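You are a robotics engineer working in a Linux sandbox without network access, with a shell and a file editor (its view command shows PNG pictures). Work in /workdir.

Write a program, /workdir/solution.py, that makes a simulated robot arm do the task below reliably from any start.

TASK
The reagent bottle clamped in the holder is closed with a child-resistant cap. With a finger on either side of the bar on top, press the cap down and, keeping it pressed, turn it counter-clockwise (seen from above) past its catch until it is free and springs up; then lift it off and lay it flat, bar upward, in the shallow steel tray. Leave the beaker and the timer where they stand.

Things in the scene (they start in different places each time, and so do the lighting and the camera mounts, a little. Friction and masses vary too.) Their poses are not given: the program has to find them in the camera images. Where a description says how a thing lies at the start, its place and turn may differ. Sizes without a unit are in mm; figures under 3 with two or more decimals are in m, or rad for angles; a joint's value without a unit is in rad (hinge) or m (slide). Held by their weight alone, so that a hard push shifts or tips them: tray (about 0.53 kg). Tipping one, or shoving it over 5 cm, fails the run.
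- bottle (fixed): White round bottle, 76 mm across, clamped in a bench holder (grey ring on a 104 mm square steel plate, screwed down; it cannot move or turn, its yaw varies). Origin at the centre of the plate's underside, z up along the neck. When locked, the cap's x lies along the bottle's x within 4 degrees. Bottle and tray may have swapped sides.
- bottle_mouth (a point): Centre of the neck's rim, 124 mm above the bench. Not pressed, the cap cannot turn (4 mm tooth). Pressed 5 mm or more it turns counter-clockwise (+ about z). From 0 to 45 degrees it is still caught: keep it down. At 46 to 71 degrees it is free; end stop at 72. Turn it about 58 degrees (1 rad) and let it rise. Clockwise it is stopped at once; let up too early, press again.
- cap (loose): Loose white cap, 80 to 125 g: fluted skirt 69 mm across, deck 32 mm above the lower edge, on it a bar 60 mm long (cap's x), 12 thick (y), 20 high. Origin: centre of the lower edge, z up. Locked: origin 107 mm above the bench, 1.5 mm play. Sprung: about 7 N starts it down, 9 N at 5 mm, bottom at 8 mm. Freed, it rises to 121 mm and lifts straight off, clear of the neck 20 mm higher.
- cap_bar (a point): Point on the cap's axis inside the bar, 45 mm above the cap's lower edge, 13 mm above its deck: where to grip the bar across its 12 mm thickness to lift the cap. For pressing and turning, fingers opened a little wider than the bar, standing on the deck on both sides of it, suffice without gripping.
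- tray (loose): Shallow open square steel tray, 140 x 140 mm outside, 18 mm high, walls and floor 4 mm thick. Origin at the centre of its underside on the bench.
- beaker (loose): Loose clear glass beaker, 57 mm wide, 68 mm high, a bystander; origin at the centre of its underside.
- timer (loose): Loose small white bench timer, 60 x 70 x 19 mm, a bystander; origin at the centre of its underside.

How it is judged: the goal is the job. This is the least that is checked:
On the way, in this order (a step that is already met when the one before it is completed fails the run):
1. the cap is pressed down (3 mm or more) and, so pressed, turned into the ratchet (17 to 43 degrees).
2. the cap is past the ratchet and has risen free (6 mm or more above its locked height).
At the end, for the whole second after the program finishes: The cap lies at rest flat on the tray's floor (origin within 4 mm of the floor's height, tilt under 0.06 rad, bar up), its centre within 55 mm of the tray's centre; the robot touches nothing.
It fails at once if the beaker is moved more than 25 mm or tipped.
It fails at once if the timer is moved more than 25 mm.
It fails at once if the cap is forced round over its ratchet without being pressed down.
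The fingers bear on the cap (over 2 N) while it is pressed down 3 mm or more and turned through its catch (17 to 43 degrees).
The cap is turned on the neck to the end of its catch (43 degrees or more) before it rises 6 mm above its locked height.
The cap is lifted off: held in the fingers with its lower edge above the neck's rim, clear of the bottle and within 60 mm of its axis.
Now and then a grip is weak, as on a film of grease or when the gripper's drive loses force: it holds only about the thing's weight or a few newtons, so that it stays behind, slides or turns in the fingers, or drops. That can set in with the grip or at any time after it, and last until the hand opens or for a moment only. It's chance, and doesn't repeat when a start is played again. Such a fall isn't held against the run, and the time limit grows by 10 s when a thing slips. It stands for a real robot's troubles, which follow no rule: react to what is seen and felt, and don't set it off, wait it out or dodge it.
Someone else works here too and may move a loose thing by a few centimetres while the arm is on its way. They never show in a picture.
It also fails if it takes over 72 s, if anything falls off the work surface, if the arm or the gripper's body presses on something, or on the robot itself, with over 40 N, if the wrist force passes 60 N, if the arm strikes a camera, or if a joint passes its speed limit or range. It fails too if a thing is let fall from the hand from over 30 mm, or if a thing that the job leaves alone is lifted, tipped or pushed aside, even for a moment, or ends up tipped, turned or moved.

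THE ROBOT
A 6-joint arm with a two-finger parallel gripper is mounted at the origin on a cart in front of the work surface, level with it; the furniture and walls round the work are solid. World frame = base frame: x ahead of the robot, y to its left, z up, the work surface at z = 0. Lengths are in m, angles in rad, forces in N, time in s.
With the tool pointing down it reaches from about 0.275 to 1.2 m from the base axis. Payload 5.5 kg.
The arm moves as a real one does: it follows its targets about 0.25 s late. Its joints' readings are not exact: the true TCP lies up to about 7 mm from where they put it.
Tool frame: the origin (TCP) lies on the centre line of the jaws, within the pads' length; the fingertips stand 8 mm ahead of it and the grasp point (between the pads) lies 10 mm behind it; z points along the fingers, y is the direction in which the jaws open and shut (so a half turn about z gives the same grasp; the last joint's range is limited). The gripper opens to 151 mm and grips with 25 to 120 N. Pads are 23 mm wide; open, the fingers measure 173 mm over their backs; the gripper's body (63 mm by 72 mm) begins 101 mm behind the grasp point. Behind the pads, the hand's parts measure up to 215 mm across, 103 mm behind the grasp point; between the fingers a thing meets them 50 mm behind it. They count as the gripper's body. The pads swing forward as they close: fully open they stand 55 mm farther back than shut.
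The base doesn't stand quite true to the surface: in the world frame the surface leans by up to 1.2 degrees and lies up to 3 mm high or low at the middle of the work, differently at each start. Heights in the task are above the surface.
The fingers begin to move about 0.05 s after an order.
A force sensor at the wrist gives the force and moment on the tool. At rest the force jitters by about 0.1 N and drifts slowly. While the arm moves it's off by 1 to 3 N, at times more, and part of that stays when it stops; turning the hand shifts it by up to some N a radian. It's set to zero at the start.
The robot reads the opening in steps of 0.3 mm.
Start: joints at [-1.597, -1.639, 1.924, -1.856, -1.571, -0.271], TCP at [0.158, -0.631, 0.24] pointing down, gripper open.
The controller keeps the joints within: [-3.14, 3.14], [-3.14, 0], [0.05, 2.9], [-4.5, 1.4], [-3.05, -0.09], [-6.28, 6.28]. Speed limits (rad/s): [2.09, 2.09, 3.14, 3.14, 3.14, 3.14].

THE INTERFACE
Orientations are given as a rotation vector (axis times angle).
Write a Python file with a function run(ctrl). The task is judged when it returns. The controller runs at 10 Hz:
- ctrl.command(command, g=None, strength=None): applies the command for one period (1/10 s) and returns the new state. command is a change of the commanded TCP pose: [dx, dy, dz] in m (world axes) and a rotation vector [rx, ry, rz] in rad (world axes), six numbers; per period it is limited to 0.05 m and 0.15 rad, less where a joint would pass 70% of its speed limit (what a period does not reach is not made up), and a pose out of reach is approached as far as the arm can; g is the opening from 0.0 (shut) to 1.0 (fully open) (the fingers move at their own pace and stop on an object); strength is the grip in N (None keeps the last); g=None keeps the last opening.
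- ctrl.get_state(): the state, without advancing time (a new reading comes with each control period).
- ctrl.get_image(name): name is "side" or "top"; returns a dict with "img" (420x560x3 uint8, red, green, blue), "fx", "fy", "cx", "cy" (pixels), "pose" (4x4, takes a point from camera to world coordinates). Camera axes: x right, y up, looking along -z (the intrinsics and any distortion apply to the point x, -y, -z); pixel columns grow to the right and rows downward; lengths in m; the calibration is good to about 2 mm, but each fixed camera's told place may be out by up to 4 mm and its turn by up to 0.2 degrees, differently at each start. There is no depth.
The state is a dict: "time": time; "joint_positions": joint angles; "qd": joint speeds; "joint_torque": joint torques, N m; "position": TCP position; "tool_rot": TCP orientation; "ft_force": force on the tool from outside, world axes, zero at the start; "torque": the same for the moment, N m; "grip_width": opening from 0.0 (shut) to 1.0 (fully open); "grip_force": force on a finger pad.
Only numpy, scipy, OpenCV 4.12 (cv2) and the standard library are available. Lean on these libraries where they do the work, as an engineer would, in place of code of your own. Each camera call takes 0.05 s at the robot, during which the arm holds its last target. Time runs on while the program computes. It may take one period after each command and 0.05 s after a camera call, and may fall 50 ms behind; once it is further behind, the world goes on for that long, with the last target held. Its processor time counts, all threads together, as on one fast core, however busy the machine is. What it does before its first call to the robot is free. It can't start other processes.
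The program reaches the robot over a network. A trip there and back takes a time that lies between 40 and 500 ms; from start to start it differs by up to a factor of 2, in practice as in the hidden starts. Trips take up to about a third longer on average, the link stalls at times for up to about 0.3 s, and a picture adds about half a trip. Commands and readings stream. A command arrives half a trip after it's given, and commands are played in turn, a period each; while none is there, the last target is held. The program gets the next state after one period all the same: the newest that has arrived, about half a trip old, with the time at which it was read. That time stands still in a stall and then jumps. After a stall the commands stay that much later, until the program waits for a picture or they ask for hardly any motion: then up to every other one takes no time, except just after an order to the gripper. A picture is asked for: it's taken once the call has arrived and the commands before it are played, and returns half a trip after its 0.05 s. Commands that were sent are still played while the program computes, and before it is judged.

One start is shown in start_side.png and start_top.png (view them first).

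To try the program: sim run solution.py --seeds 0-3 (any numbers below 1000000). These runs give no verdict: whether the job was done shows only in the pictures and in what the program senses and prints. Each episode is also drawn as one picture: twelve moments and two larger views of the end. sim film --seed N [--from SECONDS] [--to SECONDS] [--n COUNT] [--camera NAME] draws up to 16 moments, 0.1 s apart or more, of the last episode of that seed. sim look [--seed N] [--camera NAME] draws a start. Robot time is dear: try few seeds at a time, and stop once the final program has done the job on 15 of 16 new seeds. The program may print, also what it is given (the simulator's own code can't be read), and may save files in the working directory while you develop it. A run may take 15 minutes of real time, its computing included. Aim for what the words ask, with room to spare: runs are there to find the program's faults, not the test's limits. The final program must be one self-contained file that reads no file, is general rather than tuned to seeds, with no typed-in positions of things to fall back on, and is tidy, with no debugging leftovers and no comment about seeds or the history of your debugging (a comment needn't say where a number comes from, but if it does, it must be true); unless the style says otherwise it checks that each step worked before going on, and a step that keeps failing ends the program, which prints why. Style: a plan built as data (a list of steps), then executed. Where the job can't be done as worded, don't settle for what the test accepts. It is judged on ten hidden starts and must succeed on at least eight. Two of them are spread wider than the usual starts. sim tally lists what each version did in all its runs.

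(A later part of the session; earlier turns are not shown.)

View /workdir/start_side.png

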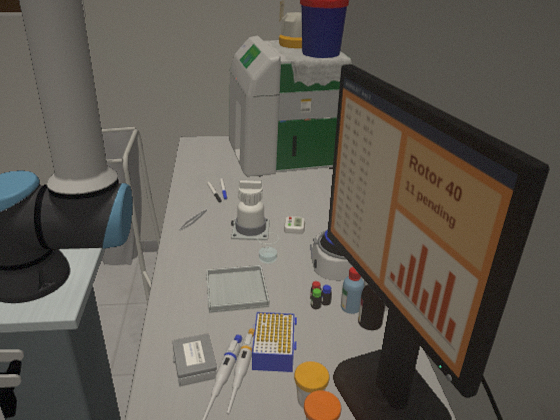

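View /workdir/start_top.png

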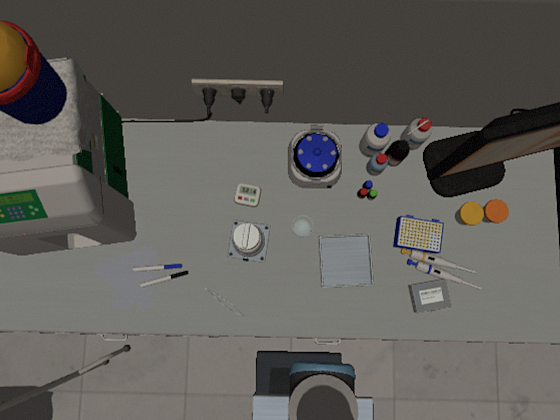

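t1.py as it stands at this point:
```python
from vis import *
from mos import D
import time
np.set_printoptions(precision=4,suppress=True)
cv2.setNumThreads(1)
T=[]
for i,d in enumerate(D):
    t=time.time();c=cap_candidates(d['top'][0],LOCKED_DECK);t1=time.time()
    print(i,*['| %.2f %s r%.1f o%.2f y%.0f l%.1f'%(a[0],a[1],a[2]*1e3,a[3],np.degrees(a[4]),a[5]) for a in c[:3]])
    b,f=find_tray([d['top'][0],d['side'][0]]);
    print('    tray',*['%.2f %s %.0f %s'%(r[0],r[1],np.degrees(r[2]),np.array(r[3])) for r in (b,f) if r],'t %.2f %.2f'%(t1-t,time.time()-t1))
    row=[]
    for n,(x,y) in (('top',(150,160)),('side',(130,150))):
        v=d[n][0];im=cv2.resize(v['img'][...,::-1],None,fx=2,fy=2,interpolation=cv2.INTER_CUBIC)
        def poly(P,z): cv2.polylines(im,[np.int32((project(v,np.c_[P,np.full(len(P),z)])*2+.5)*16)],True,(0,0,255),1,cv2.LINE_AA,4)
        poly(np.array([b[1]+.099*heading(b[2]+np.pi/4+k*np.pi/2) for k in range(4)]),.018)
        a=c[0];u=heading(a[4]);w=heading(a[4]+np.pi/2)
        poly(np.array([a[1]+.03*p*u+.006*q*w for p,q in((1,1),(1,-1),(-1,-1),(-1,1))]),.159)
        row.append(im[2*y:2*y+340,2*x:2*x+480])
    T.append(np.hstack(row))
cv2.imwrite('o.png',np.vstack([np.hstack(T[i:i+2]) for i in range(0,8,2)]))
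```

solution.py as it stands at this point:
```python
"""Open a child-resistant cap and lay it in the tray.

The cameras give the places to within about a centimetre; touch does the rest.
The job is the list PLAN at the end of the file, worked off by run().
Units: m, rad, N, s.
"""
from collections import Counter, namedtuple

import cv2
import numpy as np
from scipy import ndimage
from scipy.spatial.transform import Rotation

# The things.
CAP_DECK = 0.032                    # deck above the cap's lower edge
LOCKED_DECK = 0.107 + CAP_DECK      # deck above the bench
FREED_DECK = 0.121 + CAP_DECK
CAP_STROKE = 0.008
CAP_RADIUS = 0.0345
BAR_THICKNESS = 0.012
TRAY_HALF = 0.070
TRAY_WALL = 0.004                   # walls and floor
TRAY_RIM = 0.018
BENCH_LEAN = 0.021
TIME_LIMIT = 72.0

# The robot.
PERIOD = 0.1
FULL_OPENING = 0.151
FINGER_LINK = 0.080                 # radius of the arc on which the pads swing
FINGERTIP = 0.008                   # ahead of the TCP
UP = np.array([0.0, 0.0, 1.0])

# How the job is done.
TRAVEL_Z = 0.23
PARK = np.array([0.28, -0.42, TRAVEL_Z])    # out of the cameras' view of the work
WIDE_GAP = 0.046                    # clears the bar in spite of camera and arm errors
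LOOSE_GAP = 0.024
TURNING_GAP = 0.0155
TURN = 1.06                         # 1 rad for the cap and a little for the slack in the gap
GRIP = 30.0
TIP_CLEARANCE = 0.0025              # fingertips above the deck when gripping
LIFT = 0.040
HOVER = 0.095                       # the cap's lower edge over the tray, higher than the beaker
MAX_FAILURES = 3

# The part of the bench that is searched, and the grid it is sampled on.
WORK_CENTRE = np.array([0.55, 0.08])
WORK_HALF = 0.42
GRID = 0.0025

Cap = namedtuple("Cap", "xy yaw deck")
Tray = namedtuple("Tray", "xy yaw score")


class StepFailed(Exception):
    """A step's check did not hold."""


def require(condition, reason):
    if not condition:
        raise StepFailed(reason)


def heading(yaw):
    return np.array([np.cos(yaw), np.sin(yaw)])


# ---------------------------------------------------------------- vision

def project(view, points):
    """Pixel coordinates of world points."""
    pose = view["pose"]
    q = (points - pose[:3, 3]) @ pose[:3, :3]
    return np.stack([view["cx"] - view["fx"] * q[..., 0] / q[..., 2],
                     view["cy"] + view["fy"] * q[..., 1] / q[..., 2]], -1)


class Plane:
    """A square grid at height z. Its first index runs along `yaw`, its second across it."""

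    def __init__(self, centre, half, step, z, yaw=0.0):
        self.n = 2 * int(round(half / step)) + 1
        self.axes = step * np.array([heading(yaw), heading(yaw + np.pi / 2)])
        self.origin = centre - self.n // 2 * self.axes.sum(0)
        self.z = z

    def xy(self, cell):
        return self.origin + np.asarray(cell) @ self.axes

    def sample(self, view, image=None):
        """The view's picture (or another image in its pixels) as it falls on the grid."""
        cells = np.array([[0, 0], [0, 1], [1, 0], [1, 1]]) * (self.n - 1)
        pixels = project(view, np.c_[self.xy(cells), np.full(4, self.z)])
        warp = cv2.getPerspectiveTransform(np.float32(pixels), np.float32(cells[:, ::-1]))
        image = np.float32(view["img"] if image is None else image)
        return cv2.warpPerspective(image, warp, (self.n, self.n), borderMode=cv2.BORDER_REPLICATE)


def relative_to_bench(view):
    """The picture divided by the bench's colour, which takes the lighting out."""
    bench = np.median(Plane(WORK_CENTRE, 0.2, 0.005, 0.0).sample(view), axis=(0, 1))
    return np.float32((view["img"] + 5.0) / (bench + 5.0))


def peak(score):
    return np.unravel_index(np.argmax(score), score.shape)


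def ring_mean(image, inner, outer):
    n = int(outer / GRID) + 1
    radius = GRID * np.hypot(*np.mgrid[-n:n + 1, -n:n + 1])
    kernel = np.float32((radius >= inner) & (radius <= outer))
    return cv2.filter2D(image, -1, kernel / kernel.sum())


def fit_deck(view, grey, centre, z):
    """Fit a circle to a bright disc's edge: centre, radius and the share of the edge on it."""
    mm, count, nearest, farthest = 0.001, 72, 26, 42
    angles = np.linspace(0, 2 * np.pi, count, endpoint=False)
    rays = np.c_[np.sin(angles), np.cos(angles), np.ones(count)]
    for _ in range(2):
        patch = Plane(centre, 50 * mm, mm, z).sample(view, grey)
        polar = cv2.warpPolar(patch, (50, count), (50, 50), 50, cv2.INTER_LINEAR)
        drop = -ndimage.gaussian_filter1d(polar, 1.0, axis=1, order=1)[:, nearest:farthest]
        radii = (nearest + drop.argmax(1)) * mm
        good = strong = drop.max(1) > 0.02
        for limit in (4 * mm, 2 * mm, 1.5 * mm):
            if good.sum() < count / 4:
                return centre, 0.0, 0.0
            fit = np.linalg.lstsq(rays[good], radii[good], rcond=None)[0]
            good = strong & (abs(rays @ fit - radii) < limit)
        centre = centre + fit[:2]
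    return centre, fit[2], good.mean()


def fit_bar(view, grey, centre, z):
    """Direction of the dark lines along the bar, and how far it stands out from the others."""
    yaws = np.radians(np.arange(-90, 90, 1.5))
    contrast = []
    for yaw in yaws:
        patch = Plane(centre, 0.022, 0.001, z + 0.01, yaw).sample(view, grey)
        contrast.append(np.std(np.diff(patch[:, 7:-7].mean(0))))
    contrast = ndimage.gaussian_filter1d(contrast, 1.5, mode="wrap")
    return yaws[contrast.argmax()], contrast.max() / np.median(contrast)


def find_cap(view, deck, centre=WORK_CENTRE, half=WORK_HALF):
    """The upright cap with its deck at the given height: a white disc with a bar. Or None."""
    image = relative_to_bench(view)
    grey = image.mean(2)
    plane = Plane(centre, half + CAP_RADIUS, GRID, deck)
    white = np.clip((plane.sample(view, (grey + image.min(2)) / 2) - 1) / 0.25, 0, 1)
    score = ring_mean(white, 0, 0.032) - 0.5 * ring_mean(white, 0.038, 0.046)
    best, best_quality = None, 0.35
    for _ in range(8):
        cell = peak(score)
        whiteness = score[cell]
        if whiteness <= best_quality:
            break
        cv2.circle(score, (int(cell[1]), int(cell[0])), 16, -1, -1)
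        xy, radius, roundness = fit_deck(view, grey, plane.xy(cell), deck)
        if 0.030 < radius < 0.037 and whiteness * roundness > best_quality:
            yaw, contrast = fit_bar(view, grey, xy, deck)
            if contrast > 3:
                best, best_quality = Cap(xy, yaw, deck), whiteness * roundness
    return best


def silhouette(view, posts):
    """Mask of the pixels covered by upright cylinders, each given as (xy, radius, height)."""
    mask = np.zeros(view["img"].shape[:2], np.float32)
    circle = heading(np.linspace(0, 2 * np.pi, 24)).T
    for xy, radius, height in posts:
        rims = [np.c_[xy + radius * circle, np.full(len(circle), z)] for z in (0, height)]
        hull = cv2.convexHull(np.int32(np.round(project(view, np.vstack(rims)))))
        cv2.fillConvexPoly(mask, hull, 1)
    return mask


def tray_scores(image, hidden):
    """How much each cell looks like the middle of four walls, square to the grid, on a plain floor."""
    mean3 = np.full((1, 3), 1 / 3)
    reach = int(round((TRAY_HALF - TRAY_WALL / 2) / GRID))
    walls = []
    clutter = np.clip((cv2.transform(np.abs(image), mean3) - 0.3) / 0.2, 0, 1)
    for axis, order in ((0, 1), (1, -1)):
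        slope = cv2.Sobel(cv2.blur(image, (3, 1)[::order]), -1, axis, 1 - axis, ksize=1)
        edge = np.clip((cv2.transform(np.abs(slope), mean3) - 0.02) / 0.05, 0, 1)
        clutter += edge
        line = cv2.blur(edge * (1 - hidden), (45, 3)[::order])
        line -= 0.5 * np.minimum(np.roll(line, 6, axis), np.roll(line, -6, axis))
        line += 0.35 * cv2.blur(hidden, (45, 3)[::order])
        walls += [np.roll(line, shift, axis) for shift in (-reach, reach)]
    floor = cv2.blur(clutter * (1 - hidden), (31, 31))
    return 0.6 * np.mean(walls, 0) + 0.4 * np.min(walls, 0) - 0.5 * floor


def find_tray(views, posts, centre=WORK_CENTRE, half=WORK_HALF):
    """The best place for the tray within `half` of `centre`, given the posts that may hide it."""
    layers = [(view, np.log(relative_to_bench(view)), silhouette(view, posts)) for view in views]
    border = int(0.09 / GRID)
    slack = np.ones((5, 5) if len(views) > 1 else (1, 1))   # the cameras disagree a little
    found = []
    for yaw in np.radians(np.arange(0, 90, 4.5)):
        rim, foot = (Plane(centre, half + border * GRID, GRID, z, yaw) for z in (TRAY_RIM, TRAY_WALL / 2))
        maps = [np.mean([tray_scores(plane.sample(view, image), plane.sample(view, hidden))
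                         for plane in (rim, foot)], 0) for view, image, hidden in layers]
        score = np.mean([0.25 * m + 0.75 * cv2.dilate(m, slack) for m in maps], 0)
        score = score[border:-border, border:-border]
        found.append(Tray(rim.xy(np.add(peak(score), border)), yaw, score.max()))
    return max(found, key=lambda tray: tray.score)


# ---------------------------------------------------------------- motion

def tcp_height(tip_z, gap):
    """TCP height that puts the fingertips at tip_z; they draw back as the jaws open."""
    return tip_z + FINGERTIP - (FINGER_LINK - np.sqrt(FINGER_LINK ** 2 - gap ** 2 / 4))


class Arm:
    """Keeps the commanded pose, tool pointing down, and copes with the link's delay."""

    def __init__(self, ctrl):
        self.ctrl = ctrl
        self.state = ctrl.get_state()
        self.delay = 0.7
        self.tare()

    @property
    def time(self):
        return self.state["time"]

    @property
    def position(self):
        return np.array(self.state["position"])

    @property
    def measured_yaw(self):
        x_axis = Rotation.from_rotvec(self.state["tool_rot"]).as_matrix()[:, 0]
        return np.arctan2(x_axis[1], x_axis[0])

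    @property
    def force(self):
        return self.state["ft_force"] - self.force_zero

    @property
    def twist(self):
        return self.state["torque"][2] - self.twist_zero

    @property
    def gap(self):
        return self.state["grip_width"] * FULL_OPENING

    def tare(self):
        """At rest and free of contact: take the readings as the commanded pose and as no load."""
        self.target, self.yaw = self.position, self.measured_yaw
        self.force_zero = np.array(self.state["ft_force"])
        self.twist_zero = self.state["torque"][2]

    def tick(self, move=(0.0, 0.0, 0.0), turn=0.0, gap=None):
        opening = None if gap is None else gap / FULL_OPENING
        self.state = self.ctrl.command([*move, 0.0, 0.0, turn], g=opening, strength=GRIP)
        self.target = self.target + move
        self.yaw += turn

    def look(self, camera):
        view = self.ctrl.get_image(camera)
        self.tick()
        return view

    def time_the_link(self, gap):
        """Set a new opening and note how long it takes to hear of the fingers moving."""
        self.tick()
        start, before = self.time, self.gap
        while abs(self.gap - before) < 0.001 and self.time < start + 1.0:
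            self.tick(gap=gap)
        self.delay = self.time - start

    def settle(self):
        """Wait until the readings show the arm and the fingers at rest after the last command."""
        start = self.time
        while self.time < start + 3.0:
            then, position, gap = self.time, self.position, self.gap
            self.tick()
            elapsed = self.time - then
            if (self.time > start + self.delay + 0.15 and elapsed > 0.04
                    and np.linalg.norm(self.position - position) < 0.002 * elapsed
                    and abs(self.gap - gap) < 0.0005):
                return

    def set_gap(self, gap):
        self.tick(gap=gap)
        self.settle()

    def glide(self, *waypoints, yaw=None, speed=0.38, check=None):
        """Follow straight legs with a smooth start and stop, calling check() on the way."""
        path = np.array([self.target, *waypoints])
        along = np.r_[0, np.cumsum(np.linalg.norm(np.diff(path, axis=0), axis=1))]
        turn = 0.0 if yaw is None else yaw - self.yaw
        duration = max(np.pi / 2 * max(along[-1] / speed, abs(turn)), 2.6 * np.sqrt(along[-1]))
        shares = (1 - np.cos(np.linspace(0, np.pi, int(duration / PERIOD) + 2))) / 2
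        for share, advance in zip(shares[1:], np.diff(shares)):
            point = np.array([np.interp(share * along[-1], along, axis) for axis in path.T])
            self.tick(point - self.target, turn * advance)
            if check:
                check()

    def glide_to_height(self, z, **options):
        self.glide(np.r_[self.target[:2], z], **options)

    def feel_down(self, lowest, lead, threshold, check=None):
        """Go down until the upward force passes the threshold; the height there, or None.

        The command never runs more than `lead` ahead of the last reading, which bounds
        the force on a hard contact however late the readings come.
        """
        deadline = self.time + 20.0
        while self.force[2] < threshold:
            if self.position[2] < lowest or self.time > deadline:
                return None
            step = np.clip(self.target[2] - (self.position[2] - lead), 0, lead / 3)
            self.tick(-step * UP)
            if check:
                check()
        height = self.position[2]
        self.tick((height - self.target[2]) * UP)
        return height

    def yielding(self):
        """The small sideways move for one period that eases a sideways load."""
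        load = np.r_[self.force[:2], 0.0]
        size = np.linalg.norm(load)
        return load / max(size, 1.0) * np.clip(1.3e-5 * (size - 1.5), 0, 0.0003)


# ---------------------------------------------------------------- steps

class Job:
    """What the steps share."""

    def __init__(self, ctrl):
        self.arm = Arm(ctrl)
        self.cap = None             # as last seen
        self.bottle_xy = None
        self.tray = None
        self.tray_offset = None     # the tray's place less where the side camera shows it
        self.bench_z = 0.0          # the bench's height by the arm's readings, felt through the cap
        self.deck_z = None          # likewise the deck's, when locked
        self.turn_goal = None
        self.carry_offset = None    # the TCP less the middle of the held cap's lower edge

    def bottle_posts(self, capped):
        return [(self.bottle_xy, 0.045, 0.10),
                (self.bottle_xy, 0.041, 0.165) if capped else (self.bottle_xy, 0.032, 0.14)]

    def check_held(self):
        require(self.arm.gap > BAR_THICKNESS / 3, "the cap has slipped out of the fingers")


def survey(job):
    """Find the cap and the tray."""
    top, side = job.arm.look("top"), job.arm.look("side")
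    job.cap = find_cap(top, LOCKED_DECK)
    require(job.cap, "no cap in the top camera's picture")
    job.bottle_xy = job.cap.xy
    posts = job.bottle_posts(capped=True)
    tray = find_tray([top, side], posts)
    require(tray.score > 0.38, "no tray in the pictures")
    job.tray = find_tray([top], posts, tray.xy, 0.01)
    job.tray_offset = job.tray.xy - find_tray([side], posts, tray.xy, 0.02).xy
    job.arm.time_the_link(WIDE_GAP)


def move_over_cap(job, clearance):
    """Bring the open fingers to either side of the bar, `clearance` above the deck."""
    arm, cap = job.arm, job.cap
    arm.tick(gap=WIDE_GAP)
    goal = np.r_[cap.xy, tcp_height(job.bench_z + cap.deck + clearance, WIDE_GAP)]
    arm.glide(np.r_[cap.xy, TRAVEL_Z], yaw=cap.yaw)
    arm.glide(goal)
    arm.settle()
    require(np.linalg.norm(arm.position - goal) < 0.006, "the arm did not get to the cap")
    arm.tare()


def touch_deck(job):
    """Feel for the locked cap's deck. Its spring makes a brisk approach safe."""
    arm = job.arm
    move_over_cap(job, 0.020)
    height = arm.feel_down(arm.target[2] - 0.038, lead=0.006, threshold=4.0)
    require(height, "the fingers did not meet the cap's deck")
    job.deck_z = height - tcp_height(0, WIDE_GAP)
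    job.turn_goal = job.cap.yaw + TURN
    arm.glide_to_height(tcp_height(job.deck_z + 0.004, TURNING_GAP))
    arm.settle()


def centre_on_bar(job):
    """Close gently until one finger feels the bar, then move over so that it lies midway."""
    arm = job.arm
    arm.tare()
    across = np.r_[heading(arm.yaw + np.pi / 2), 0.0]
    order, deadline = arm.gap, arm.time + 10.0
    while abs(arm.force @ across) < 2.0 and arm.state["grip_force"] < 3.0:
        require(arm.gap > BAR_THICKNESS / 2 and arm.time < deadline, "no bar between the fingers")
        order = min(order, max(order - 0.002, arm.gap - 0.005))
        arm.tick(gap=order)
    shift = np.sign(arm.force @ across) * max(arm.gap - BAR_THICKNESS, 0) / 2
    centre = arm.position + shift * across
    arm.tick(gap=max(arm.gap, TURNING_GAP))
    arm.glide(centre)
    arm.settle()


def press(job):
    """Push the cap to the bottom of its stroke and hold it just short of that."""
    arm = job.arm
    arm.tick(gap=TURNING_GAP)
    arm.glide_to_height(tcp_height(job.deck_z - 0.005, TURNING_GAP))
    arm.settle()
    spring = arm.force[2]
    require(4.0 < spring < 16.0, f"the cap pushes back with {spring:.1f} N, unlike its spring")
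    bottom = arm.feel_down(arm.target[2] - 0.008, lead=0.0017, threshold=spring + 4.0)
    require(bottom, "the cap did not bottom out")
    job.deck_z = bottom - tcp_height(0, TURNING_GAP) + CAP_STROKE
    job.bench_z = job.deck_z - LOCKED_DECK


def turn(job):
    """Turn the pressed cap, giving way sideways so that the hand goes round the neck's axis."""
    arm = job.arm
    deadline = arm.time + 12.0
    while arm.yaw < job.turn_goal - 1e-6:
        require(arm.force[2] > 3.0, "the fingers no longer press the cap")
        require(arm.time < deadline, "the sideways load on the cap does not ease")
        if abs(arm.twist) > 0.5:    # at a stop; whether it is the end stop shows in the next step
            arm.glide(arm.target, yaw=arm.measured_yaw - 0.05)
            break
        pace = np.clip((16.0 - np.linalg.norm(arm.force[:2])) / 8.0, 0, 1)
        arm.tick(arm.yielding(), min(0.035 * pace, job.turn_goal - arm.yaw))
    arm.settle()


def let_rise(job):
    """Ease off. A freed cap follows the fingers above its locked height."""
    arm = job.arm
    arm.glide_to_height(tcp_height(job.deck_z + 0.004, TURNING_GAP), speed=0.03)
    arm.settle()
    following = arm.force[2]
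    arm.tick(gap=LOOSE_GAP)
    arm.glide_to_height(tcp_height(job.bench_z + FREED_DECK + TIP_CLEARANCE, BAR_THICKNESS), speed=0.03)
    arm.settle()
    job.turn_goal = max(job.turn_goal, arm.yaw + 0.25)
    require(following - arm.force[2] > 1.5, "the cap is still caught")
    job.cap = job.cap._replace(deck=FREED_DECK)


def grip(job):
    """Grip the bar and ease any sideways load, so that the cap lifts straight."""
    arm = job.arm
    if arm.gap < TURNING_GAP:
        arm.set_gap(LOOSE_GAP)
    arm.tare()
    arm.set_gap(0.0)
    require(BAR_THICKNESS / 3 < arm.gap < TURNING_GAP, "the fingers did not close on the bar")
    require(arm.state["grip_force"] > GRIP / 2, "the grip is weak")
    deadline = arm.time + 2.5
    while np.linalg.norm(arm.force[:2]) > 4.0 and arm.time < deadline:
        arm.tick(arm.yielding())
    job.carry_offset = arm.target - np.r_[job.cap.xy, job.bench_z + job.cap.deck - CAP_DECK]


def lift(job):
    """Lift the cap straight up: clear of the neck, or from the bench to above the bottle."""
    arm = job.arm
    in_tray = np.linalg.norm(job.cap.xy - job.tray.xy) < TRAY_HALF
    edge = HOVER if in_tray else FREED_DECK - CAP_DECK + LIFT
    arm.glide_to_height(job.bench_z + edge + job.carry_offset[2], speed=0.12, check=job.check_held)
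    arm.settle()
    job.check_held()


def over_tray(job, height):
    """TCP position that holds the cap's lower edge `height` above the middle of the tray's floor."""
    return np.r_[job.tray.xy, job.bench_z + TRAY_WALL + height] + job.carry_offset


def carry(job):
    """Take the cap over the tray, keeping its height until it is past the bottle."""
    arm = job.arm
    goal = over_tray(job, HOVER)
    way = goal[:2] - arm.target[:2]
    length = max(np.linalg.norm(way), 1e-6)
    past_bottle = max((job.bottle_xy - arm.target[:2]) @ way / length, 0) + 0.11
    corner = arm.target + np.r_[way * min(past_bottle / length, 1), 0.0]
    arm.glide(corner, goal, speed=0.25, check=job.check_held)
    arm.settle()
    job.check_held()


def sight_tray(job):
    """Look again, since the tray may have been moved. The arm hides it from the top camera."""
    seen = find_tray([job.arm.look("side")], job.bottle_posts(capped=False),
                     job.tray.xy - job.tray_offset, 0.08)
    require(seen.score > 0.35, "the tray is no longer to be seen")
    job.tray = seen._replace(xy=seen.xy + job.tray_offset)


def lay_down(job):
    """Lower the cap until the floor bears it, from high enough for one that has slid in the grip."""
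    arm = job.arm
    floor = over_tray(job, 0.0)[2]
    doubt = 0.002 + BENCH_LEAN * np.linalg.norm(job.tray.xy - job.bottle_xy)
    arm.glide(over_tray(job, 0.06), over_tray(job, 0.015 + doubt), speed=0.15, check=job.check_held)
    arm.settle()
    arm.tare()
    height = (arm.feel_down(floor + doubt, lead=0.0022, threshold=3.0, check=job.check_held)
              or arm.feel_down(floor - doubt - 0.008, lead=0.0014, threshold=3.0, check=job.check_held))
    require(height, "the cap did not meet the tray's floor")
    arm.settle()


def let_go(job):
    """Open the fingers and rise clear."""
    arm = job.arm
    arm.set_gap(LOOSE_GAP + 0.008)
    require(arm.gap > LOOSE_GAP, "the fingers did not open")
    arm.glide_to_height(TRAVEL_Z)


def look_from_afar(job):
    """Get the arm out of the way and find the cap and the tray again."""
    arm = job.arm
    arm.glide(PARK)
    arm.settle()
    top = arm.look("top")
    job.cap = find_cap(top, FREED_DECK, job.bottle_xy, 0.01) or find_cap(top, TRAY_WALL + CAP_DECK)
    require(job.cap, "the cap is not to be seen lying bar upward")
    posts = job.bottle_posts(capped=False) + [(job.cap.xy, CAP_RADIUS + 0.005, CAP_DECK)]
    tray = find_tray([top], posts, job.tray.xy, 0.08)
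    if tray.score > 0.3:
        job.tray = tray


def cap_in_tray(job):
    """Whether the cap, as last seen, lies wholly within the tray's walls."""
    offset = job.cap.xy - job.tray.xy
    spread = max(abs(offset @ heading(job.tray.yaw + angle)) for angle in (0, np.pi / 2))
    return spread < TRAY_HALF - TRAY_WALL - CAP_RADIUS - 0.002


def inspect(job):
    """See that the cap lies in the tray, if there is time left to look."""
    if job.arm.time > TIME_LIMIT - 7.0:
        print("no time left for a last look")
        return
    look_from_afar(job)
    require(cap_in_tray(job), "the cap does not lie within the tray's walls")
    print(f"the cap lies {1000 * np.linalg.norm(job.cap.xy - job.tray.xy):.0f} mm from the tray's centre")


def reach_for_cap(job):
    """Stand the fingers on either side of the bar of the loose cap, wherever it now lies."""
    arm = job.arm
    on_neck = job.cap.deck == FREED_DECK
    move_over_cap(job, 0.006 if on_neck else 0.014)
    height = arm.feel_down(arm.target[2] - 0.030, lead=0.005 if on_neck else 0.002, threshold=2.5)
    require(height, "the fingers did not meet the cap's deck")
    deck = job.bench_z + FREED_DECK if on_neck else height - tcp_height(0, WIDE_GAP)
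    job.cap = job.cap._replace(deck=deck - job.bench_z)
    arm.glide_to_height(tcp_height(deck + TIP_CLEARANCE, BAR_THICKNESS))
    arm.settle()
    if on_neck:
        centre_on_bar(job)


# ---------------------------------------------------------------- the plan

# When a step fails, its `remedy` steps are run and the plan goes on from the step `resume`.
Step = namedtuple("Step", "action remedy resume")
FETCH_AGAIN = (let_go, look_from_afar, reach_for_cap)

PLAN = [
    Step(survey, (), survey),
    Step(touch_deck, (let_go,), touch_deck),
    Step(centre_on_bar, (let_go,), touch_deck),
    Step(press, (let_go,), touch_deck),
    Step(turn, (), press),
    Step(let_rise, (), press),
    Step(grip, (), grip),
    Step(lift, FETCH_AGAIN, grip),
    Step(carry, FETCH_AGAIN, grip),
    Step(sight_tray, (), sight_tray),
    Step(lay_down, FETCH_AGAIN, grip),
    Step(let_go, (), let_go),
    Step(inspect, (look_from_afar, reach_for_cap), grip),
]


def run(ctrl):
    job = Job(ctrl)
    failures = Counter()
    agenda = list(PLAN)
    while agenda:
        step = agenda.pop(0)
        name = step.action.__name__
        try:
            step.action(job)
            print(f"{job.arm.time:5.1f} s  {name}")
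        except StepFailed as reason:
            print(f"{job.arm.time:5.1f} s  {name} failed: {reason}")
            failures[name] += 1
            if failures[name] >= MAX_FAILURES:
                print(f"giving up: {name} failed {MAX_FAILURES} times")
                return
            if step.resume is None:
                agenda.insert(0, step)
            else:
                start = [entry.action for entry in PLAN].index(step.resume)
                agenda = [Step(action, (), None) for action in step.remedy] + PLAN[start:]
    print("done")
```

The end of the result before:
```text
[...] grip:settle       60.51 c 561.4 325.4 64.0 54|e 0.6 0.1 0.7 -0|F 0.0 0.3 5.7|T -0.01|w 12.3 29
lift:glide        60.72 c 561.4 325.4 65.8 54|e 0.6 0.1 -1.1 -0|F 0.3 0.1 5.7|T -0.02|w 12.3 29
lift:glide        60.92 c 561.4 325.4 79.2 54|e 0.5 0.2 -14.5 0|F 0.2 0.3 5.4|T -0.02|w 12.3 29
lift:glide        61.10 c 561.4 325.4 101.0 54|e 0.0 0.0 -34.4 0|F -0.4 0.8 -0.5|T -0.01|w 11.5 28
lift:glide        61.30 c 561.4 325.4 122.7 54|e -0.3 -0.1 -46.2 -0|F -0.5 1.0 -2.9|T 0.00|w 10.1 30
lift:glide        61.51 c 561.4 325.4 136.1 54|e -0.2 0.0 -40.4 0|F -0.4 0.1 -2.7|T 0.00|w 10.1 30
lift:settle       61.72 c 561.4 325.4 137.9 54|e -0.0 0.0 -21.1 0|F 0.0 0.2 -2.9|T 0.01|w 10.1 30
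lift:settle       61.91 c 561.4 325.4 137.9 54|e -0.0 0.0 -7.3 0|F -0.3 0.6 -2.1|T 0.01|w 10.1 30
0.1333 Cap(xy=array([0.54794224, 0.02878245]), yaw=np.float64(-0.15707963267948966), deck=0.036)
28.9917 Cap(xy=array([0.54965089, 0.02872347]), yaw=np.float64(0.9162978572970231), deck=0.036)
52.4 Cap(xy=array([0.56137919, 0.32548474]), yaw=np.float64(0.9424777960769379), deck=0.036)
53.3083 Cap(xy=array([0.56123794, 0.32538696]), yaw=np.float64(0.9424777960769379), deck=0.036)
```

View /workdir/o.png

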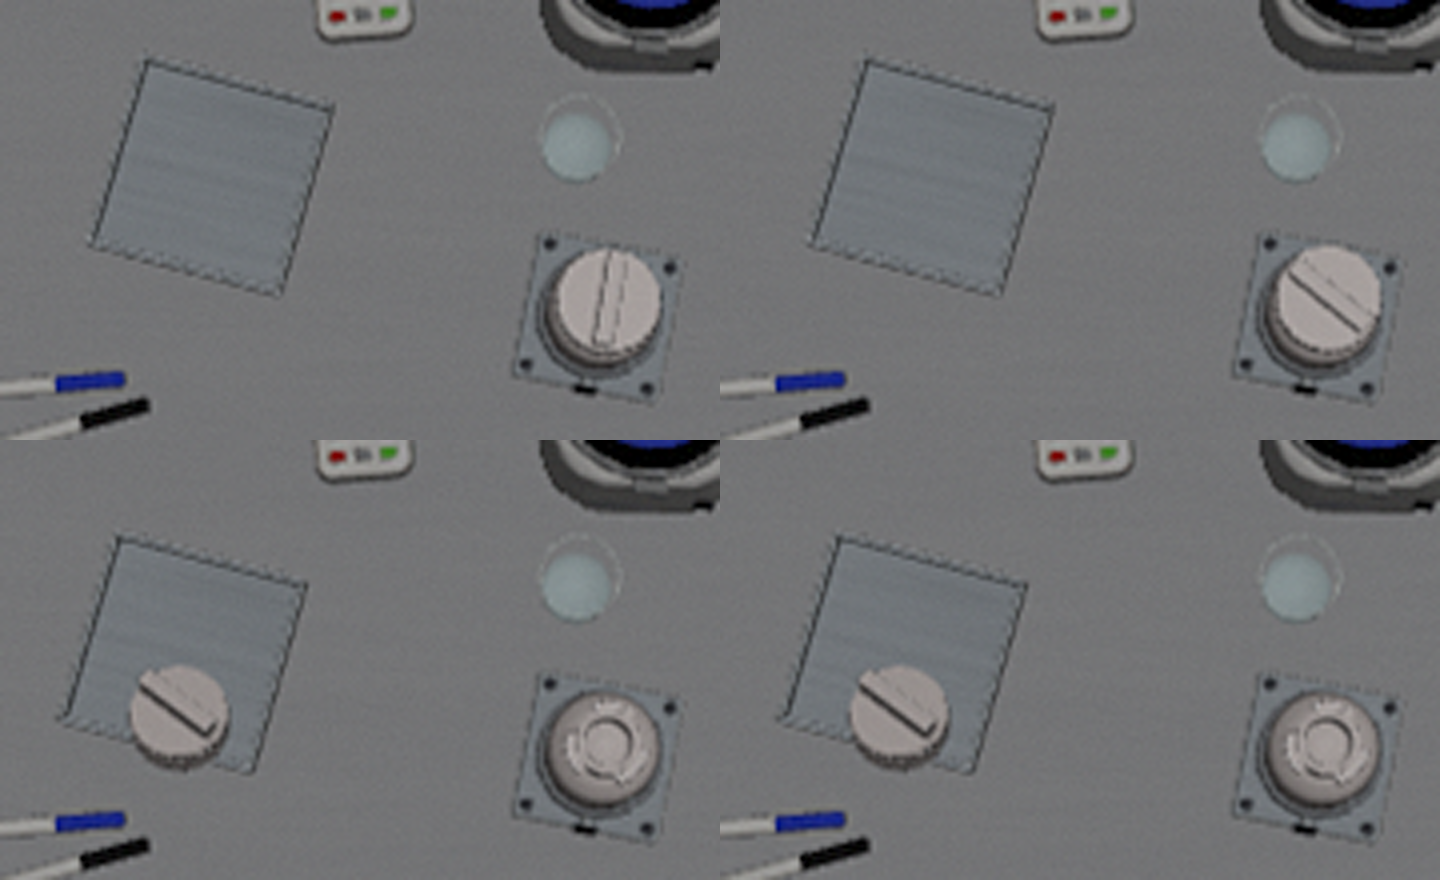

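```bash
cd /workdir; python3 - <<'E'
s=open('solution.py').read()
def rep(a,b):
    global s
    assert s.count(a)==1,a
    s=s.replace(a,b)
def between(a,b,new):
    global s
    i=s.index(a); j=s.index(b,i); s=s[:i]+new+s[j:]
rep("        if 0.030 < radius < 0.037 and whiteness * roundness > best_quality:",
    "        within = np.abs(xy - centre).max() <= half\n        if within and 0.030 < radius < 0.037 and whiteness * roundness > best_quality:")
between("    def yielding(self):","# ---------------------------------------------------------------- steps",'''    def yielding(self):
        """The small sideways move for one period that eases a sideways load."""
        gain = 9e-6 / (self.delay + 0.25)   # m per N; the later the readings, the gentler
        size = max(self.side_load, 1.5)
        return np.r_[self.force[:2], 0.0] / size * min(gain * (size - 1.5), 0.0003)

    def ease_side_load(self):
        deadline = self.time + 2.5
        while self.side_load > 4.0 and self.time < deadline:
            self.tick(self.yielding())


''')
rep('''    @property
    def twist(self):''','''    @property
    def side_load(self):
        return np.linalg.norm(self.force[:2])

    @property
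    def twist(self):''')
rep('''        self.carry_offset = None    # the TCP less the middle of the held cap's lower edge
''','''        self.carry_offset = None    # the TCP less the middle of the held cap's lower edge
        self.laid_down = False
''')
rep("    job.bottle_xy = job.cap.xy\n","    job.bottle_xy = job.cap.xy\n    job.turn_goal = job.cap.yaw + TURN\n")
rep("    job.turn_goal = job.cap.yaw + TURN\n    arm.glide_to","    arm.glide_to")
rep("    arm.glide(np.r_[cap.xy, TRAVEL_Z], yaw=cap.yaw)\n","    half_turns = 0 if cap.deck == LOCKED_DECK else round((arm.yaw - cap.yaw) / np.pi)\n    arm.glide(np.r_[cap.xy, TRAVEL_Z], yaw=cap.yaw + np.pi * half_turns)\n")
rep('''"the arm did not get to the cap")
''','''"the arm did not get to the cap")
    require(arm.force[2] < 8.0, "the fingers met something above the cap's deck")
''')
rep("arm.feel_down(arm.target[2] - 0.038, lead=0.006, threshold=4.0)","arm.feel_down(tcp_height(LOCKED_DECK - 0.018, WIDE_GAP), lead=0.006, threshold=4.0)")
between("def press(job):","def lift(job):",'''def press(job):
    """Push the cap to the bottom of its stroke and hold it just short of that."""
    arm = job.arm
    arm.tick(gap=TURNING_GAP)
    arm.glide_to_height(tcp_height(job.deck_z - 0.006, TURNING_GAP))
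    arm.settle()
    spring = arm.force[2]
    require(3.0 < spring < 20.0, f"the cap pushes back with {spring:.1f} N, unlike its spring")
    flex = arm.position[2] - arm.target[2]
    bottom = arm.feel_down(arm.target[2] - 0.012, lead=flex + 0.0013, threshold=spring + 5.0)
    require(bottom, "the cap did not bottom out")
    job.deck_z = bottom - tcp_height(0, TURNING_GAP) + CAP_STROKE
    require(abs(job.deck_z - LOCKED_DECK) < 0.018, "the fingers do not stand on the deck")
    job.bench_z = job.deck_z - LOCKED_DECK
    arm.tick(-flex / 2 * UP)


def turn(job):
    """Turn the pressed cap, giving way sideways so that the hand goes round the neck's axis."""
    arm = job.arm
    deadline = arm.time + 18.0
    while arm.yaw < job.turn_goal - 1e-6:
        require(arm.force[2] > 3.0, "the fingers no longer press the cap")
        require(arm.time < deadline, "the sideways load on the cap does not ease")
        if abs(arm.twist) > 0.5:    # at a stop; whether it is the end stop shows in the next step
            arm.glide(arm.target, yaw=arm.measured_yaw - 0.05)
            break
        pace = np.clip((14.0 - arm.side_load) / 8.0, 0, 1)
        arm.tick(arm.yielding(), min(0.035 * pace, job.turn_goal - arm.yaw))
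    arm.settle()
    arm.ease_side_load()


def let_rise(job):
    """Free the bar and ease off. A freed cap follows the fingers above its locked height."""
    arm = job.arm
    arm.tick(gap=LOOSE_GAP)
    arm.glide_to_height(tcp_height(job.deck_z + 0.004, LOOSE_GAP), speed=0.03)
    arm.settle()
    following = arm.force[2]
    arm.glide_to_height(grip_height(job.bench_z + FREED_DECK), speed=0.03)
    arm.settle()
    if following - arm.force[2] < 1.5:
        job.turn_goal = max(job.turn_goal, arm.yaw + 0.25)
        raise StepFailed("the cap is still caught")
    job.cap = job.cap._replace(deck=FREED_DECK)


def grip(job):
    """Grip the bar and ease any sideways load, so that the cap lifts straight."""
    arm = job.arm
    job.laid_down = False
    arm.tare()
    arm.set_gap(0.0)
    require(BAR_THICKNESS / 3 < arm.gap < TURNING_GAP, "the fingers did not close on the bar")
    arm.ease_side_load()
    job.carry_offset = arm.target - np.r_[job.cap.xy, job.bench_z + job.cap.deck - CAP_DECK]


def check_grip(job):
    """The pads must bear on the bar with most of the force ordered."""
    force = job.arm.state["grip_force"]
    require(force > 0.65 * GRIP, f"the grip is weak ({force:.0f} N)")


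def put_back(job):
    """Set the cap down where it was taken from and open the fingers for a fresh grip."""
    arm = job.arm
    taken_at = grip_height(job.bench_z + job.cap.deck)
    arm.glide_to_height(min(arm.target[2], taken_at + 0.025))
    for gap in (0.0, LOOSE_GAP):
        arm.set_gap(gap)
        arm.tare()
        arm.feel_down(taken_at + 0.002, lead=0.003, threshold=3.0)
    arm.settle()


''')
rep('''class Arm:
''','''def grip_height(deck_z):
    """TCP height for gripping the bar of a cap whose deck is at deck_z."""
    return tcp_height(deck_z + TIP_CLEARANCE, BAR_THICKNESS)


class Arm:
''')
rep('''tray's floor")
    arm.settle()
''','''tray's floor")
    arm.settle()
    job.laid_down = True
''')
rep("job.bottle_xy, 0.01) or","job.bottle_xy, 0.012) or")
rep("    if job.arm.time > TIME_LIMIT - 7.0:","    if job.laid_down and job.arm.time > TIME_LIMIT - 8.0:")
rep("    move_over_cap(job, 0.006 if on_neck else 0.014)\n    height = arm.feel_down(arm.target[2] - 0.030, lead=0.005 if on_neck else 0.002, threshold=2.5)",
    "    move_over_cap(job, 0.006 if on_neck else 0.028)     # off the neck it may lean on the tray's rim\n    height = arm.feel_down(arm.target[2] - 0.045, lead=0.005 if on_neck else 0.0028, threshold=2.5)")
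rep("tcp_height(deck + TIP_CLEARANCE, BAR_THICKNESS)","grip_height(deck)")
between('FETCH_AGAIN = ',"def run(ctrl)",'''START_OVER = (let_go, look_from_afar)

PLAN = [
    Step(survey, (), survey),
    Step(touch_deck, START_OVER, touch_deck),
    Step(centre_on_bar, START_OVER, touch_deck),
    Step(press, START_OVER, touch_deck),
    Step(turn, START_OVER, touch_deck),
    Step(let_rise, (), press),
    Step(grip, (), let_go),
    Step(check_grip, (put_back,), grip),
    Step(lift, (), let_go),
    Step(check_grip, (put_back,), grip),
    Step(carry, (), let_go),
    Step(sight_tray, (), sight_tray),
    Step(lay_down, (), let_go),
    Step(let_go, (), let_go),
    Step(inspect, (look_from_afar, reach_for_cap), grip),
]


''')
rep("is run" if False else "# When a step fails, its `remedy` steps are run and the plan goes on from the step `resume`.\n",
"# When a step fails, its `remedy` steps are run and the plan goes on from the step `resume`.\n# A lost cap leads to `inspect`, which finds it and has it fetched.\n")
open('solution.py','w').write(s)
E
cat > t3.py <<'E'
import glob,pickle,solution as S,numpy as np
fb=S.fit_bar;fd=S.fit_deck;out=[]
def b(*a): r=fb(*a); out.append('L%.1f'%r[1]); return r
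def d(*a): r=fd(*a); out.append('r%.1f o%.2f'%(r[1]*1e3,r[2])); return r
S.fit_bar=b;S.fit_deck=d
for f in sorted(glob.glob('data/r*.pkl')):
    log,p=pickle.load(open(f,'rb')); T=[v for n,t,v in p if n=='top']
    if len(T)<2: continue
    c=S.find_cap(T[0],S.LOCKED_DECK); out.clear()
    n=S.find_cap(T[-1],S.FREED_DECK,c.xy,.012); a=list(out); out.clear()
    e=S.find_cap(T[-1],.036); print(f,n is not None,a,'|',e is not None,out)
E
python3 t3.py
cat > injD.py <<'E'

TURN0=[0]; _s=PLAN[0].action
_cg=[0]
_r1=run
def run(ctrl):
    global TURN
    TURN=0.62
    class S:
        def get_state(s): return ctrl.get_state()
        def get_image(s,n): return ctrl.get_image(n)
        def command(s,c,g=None,strength=None):
            st=dict(ctrl.command(c,g=g,strength=strength))
            if _cg[0]==0 and st['grip_force']>25 and st['position'][2]>.19: _cg[0]=1
            if _cg[0]==1:
                st['grip_force']=5.
                if st['grip_width']>.12: _cg[0]=2
            return st
    _r1(S())
E
cat solution.py rec.py > dev.py; cat solution.py rec.py injD.py > devD.py; sim run dev.py --seeds 26; sim run devD.py --seeds 29
```

```text
data/r392765.pkl False ['r33.2 o0.93', 'L1.3'] | True ['r32.3 o0.97', 'L9.6']
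data/r402786.pkl False ['r33.3 o0.94', 'L1.5'] | True ['r32.1 o0.82', 'L12.5', 'r36.4 o0.86', 'r31.1 o0.39']
data/r410030.pkl False ['r33.2 o0.85'] | True ['r32.6 o0.92', 'L6.5']
data/r411041.pkl False ['r33.5 o0.99'] | True ['r32.7 o0.97', 'L7.0']
data/r418224.pkl False ['r33.4 o0.99', 'L1.6'] | True ['r32.7 o0.94', 'L7.6', 'r36.5 o0.97']
data/r424706.pkl False ['r32.7 o0.68', 'L1.7'] | True ['r32.6 o0.96', 'L6.0']
data/r440806.pkl False ['r33.3 o0.94', 'L1.3'] | True ['r32.7 o0.96', 'L9.4']
data/r451116.pkl False ['r33.8 o1.00', 'L1.3'] | True ['r36.8 o1.00', 'L1.3', 'r32.5 o0.97', 'L5.8']
data/r453146.pkl False ['r33.5 o1.00', 'L1.7'] | True ['r32.5 o0.97', 'L8.2']
data/r461355.pkl False ['r33.2 o0.99', 'L2.2'] | True ['r32.7 o1.00', 'L7.0']
seed 26: ran (41.63 s, 0.6 s of it while the program computed)
  peaks (forces smoothed over 0.04 s; joint_speed as a share of its limit): {'wrist_N': 23.87, 'joint_speed': 0.43}
  printed:
      1.3 s  survey
      9.3 s  touch_deck
     11.6 s  centre_on_bar
     14.3 s  press
     20.6 s  turn
     23.3 s  let_rise
     24.8 s  grip
     24.8 s  check_grip
     26.2 s  lift
     26.2 s  check_grip
     28.5 s  carry
     28.8 s  sight_tray
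     35.2 s  lay_down
     36.9 s  let_go
    the cap lies 6 mm from the tray's centre
     40.2 s  inspect
    done
    key 420645 delay 0.20 bench_z 1.4 bottle [0.513 0.171] off [ 0.00251537 -0.01202662  0.04219125] Tray(xy=array([ 0.58577144, -0.03457721]), yaw=np.float64(1.335176877775662), score=np.float32(0.7164665))
seed 26 drawn, picture: /workdir/pics/film_31_26.png
1 run
seed 29: ran (53.37 s, 1.32 s of it while the program computed)
  peaks (forces smoothed over 0.04 s; joint_speed as a share of its limit): {'wrist_N': 26.04, 'joint_speed': 0.44}
  printed:
      1.6 s  survey
      9.3 s  touch_deck
     11.8 s  centre_on_bar
     14.7 s  press
     18.3 s  turn
     21.0 s  let_rise failed: the cap is still caught
     23.8 s  press
     25.7 s  turn
     28.4 s  let_rise
     28.9 s  grip
     28.9 s  check_grip
     30.3 s  lift
     30.3 s  check_grip failed: the grip is weak (5 N)
     36.2 s  put_back
     36.7 s  grip
     36.7 s  check_grip
     38.1 s  lift
     38.1 s  check_grip
     40.9 s  carry
     41.3 s  sight_tray
     47.2 s  lay_down
     48.8 s  let_go
    the cap lies 5 mm from the tray's centre
     51.6 s  inspect
    done
    key 433037 delay 0.20 bench_z 3.5 bottle [0.509 0.16 ] off [-0.00171016 -0.00297036  0.04163664] Tray(xy=array([ 0.48787772, -0.13579115]), yaw=np.float64(1.4922565104551517), score=np.float32(0.68186396))
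seed 29 drawn, picture: /workdir/pics/film_32_29.png
1 run
```

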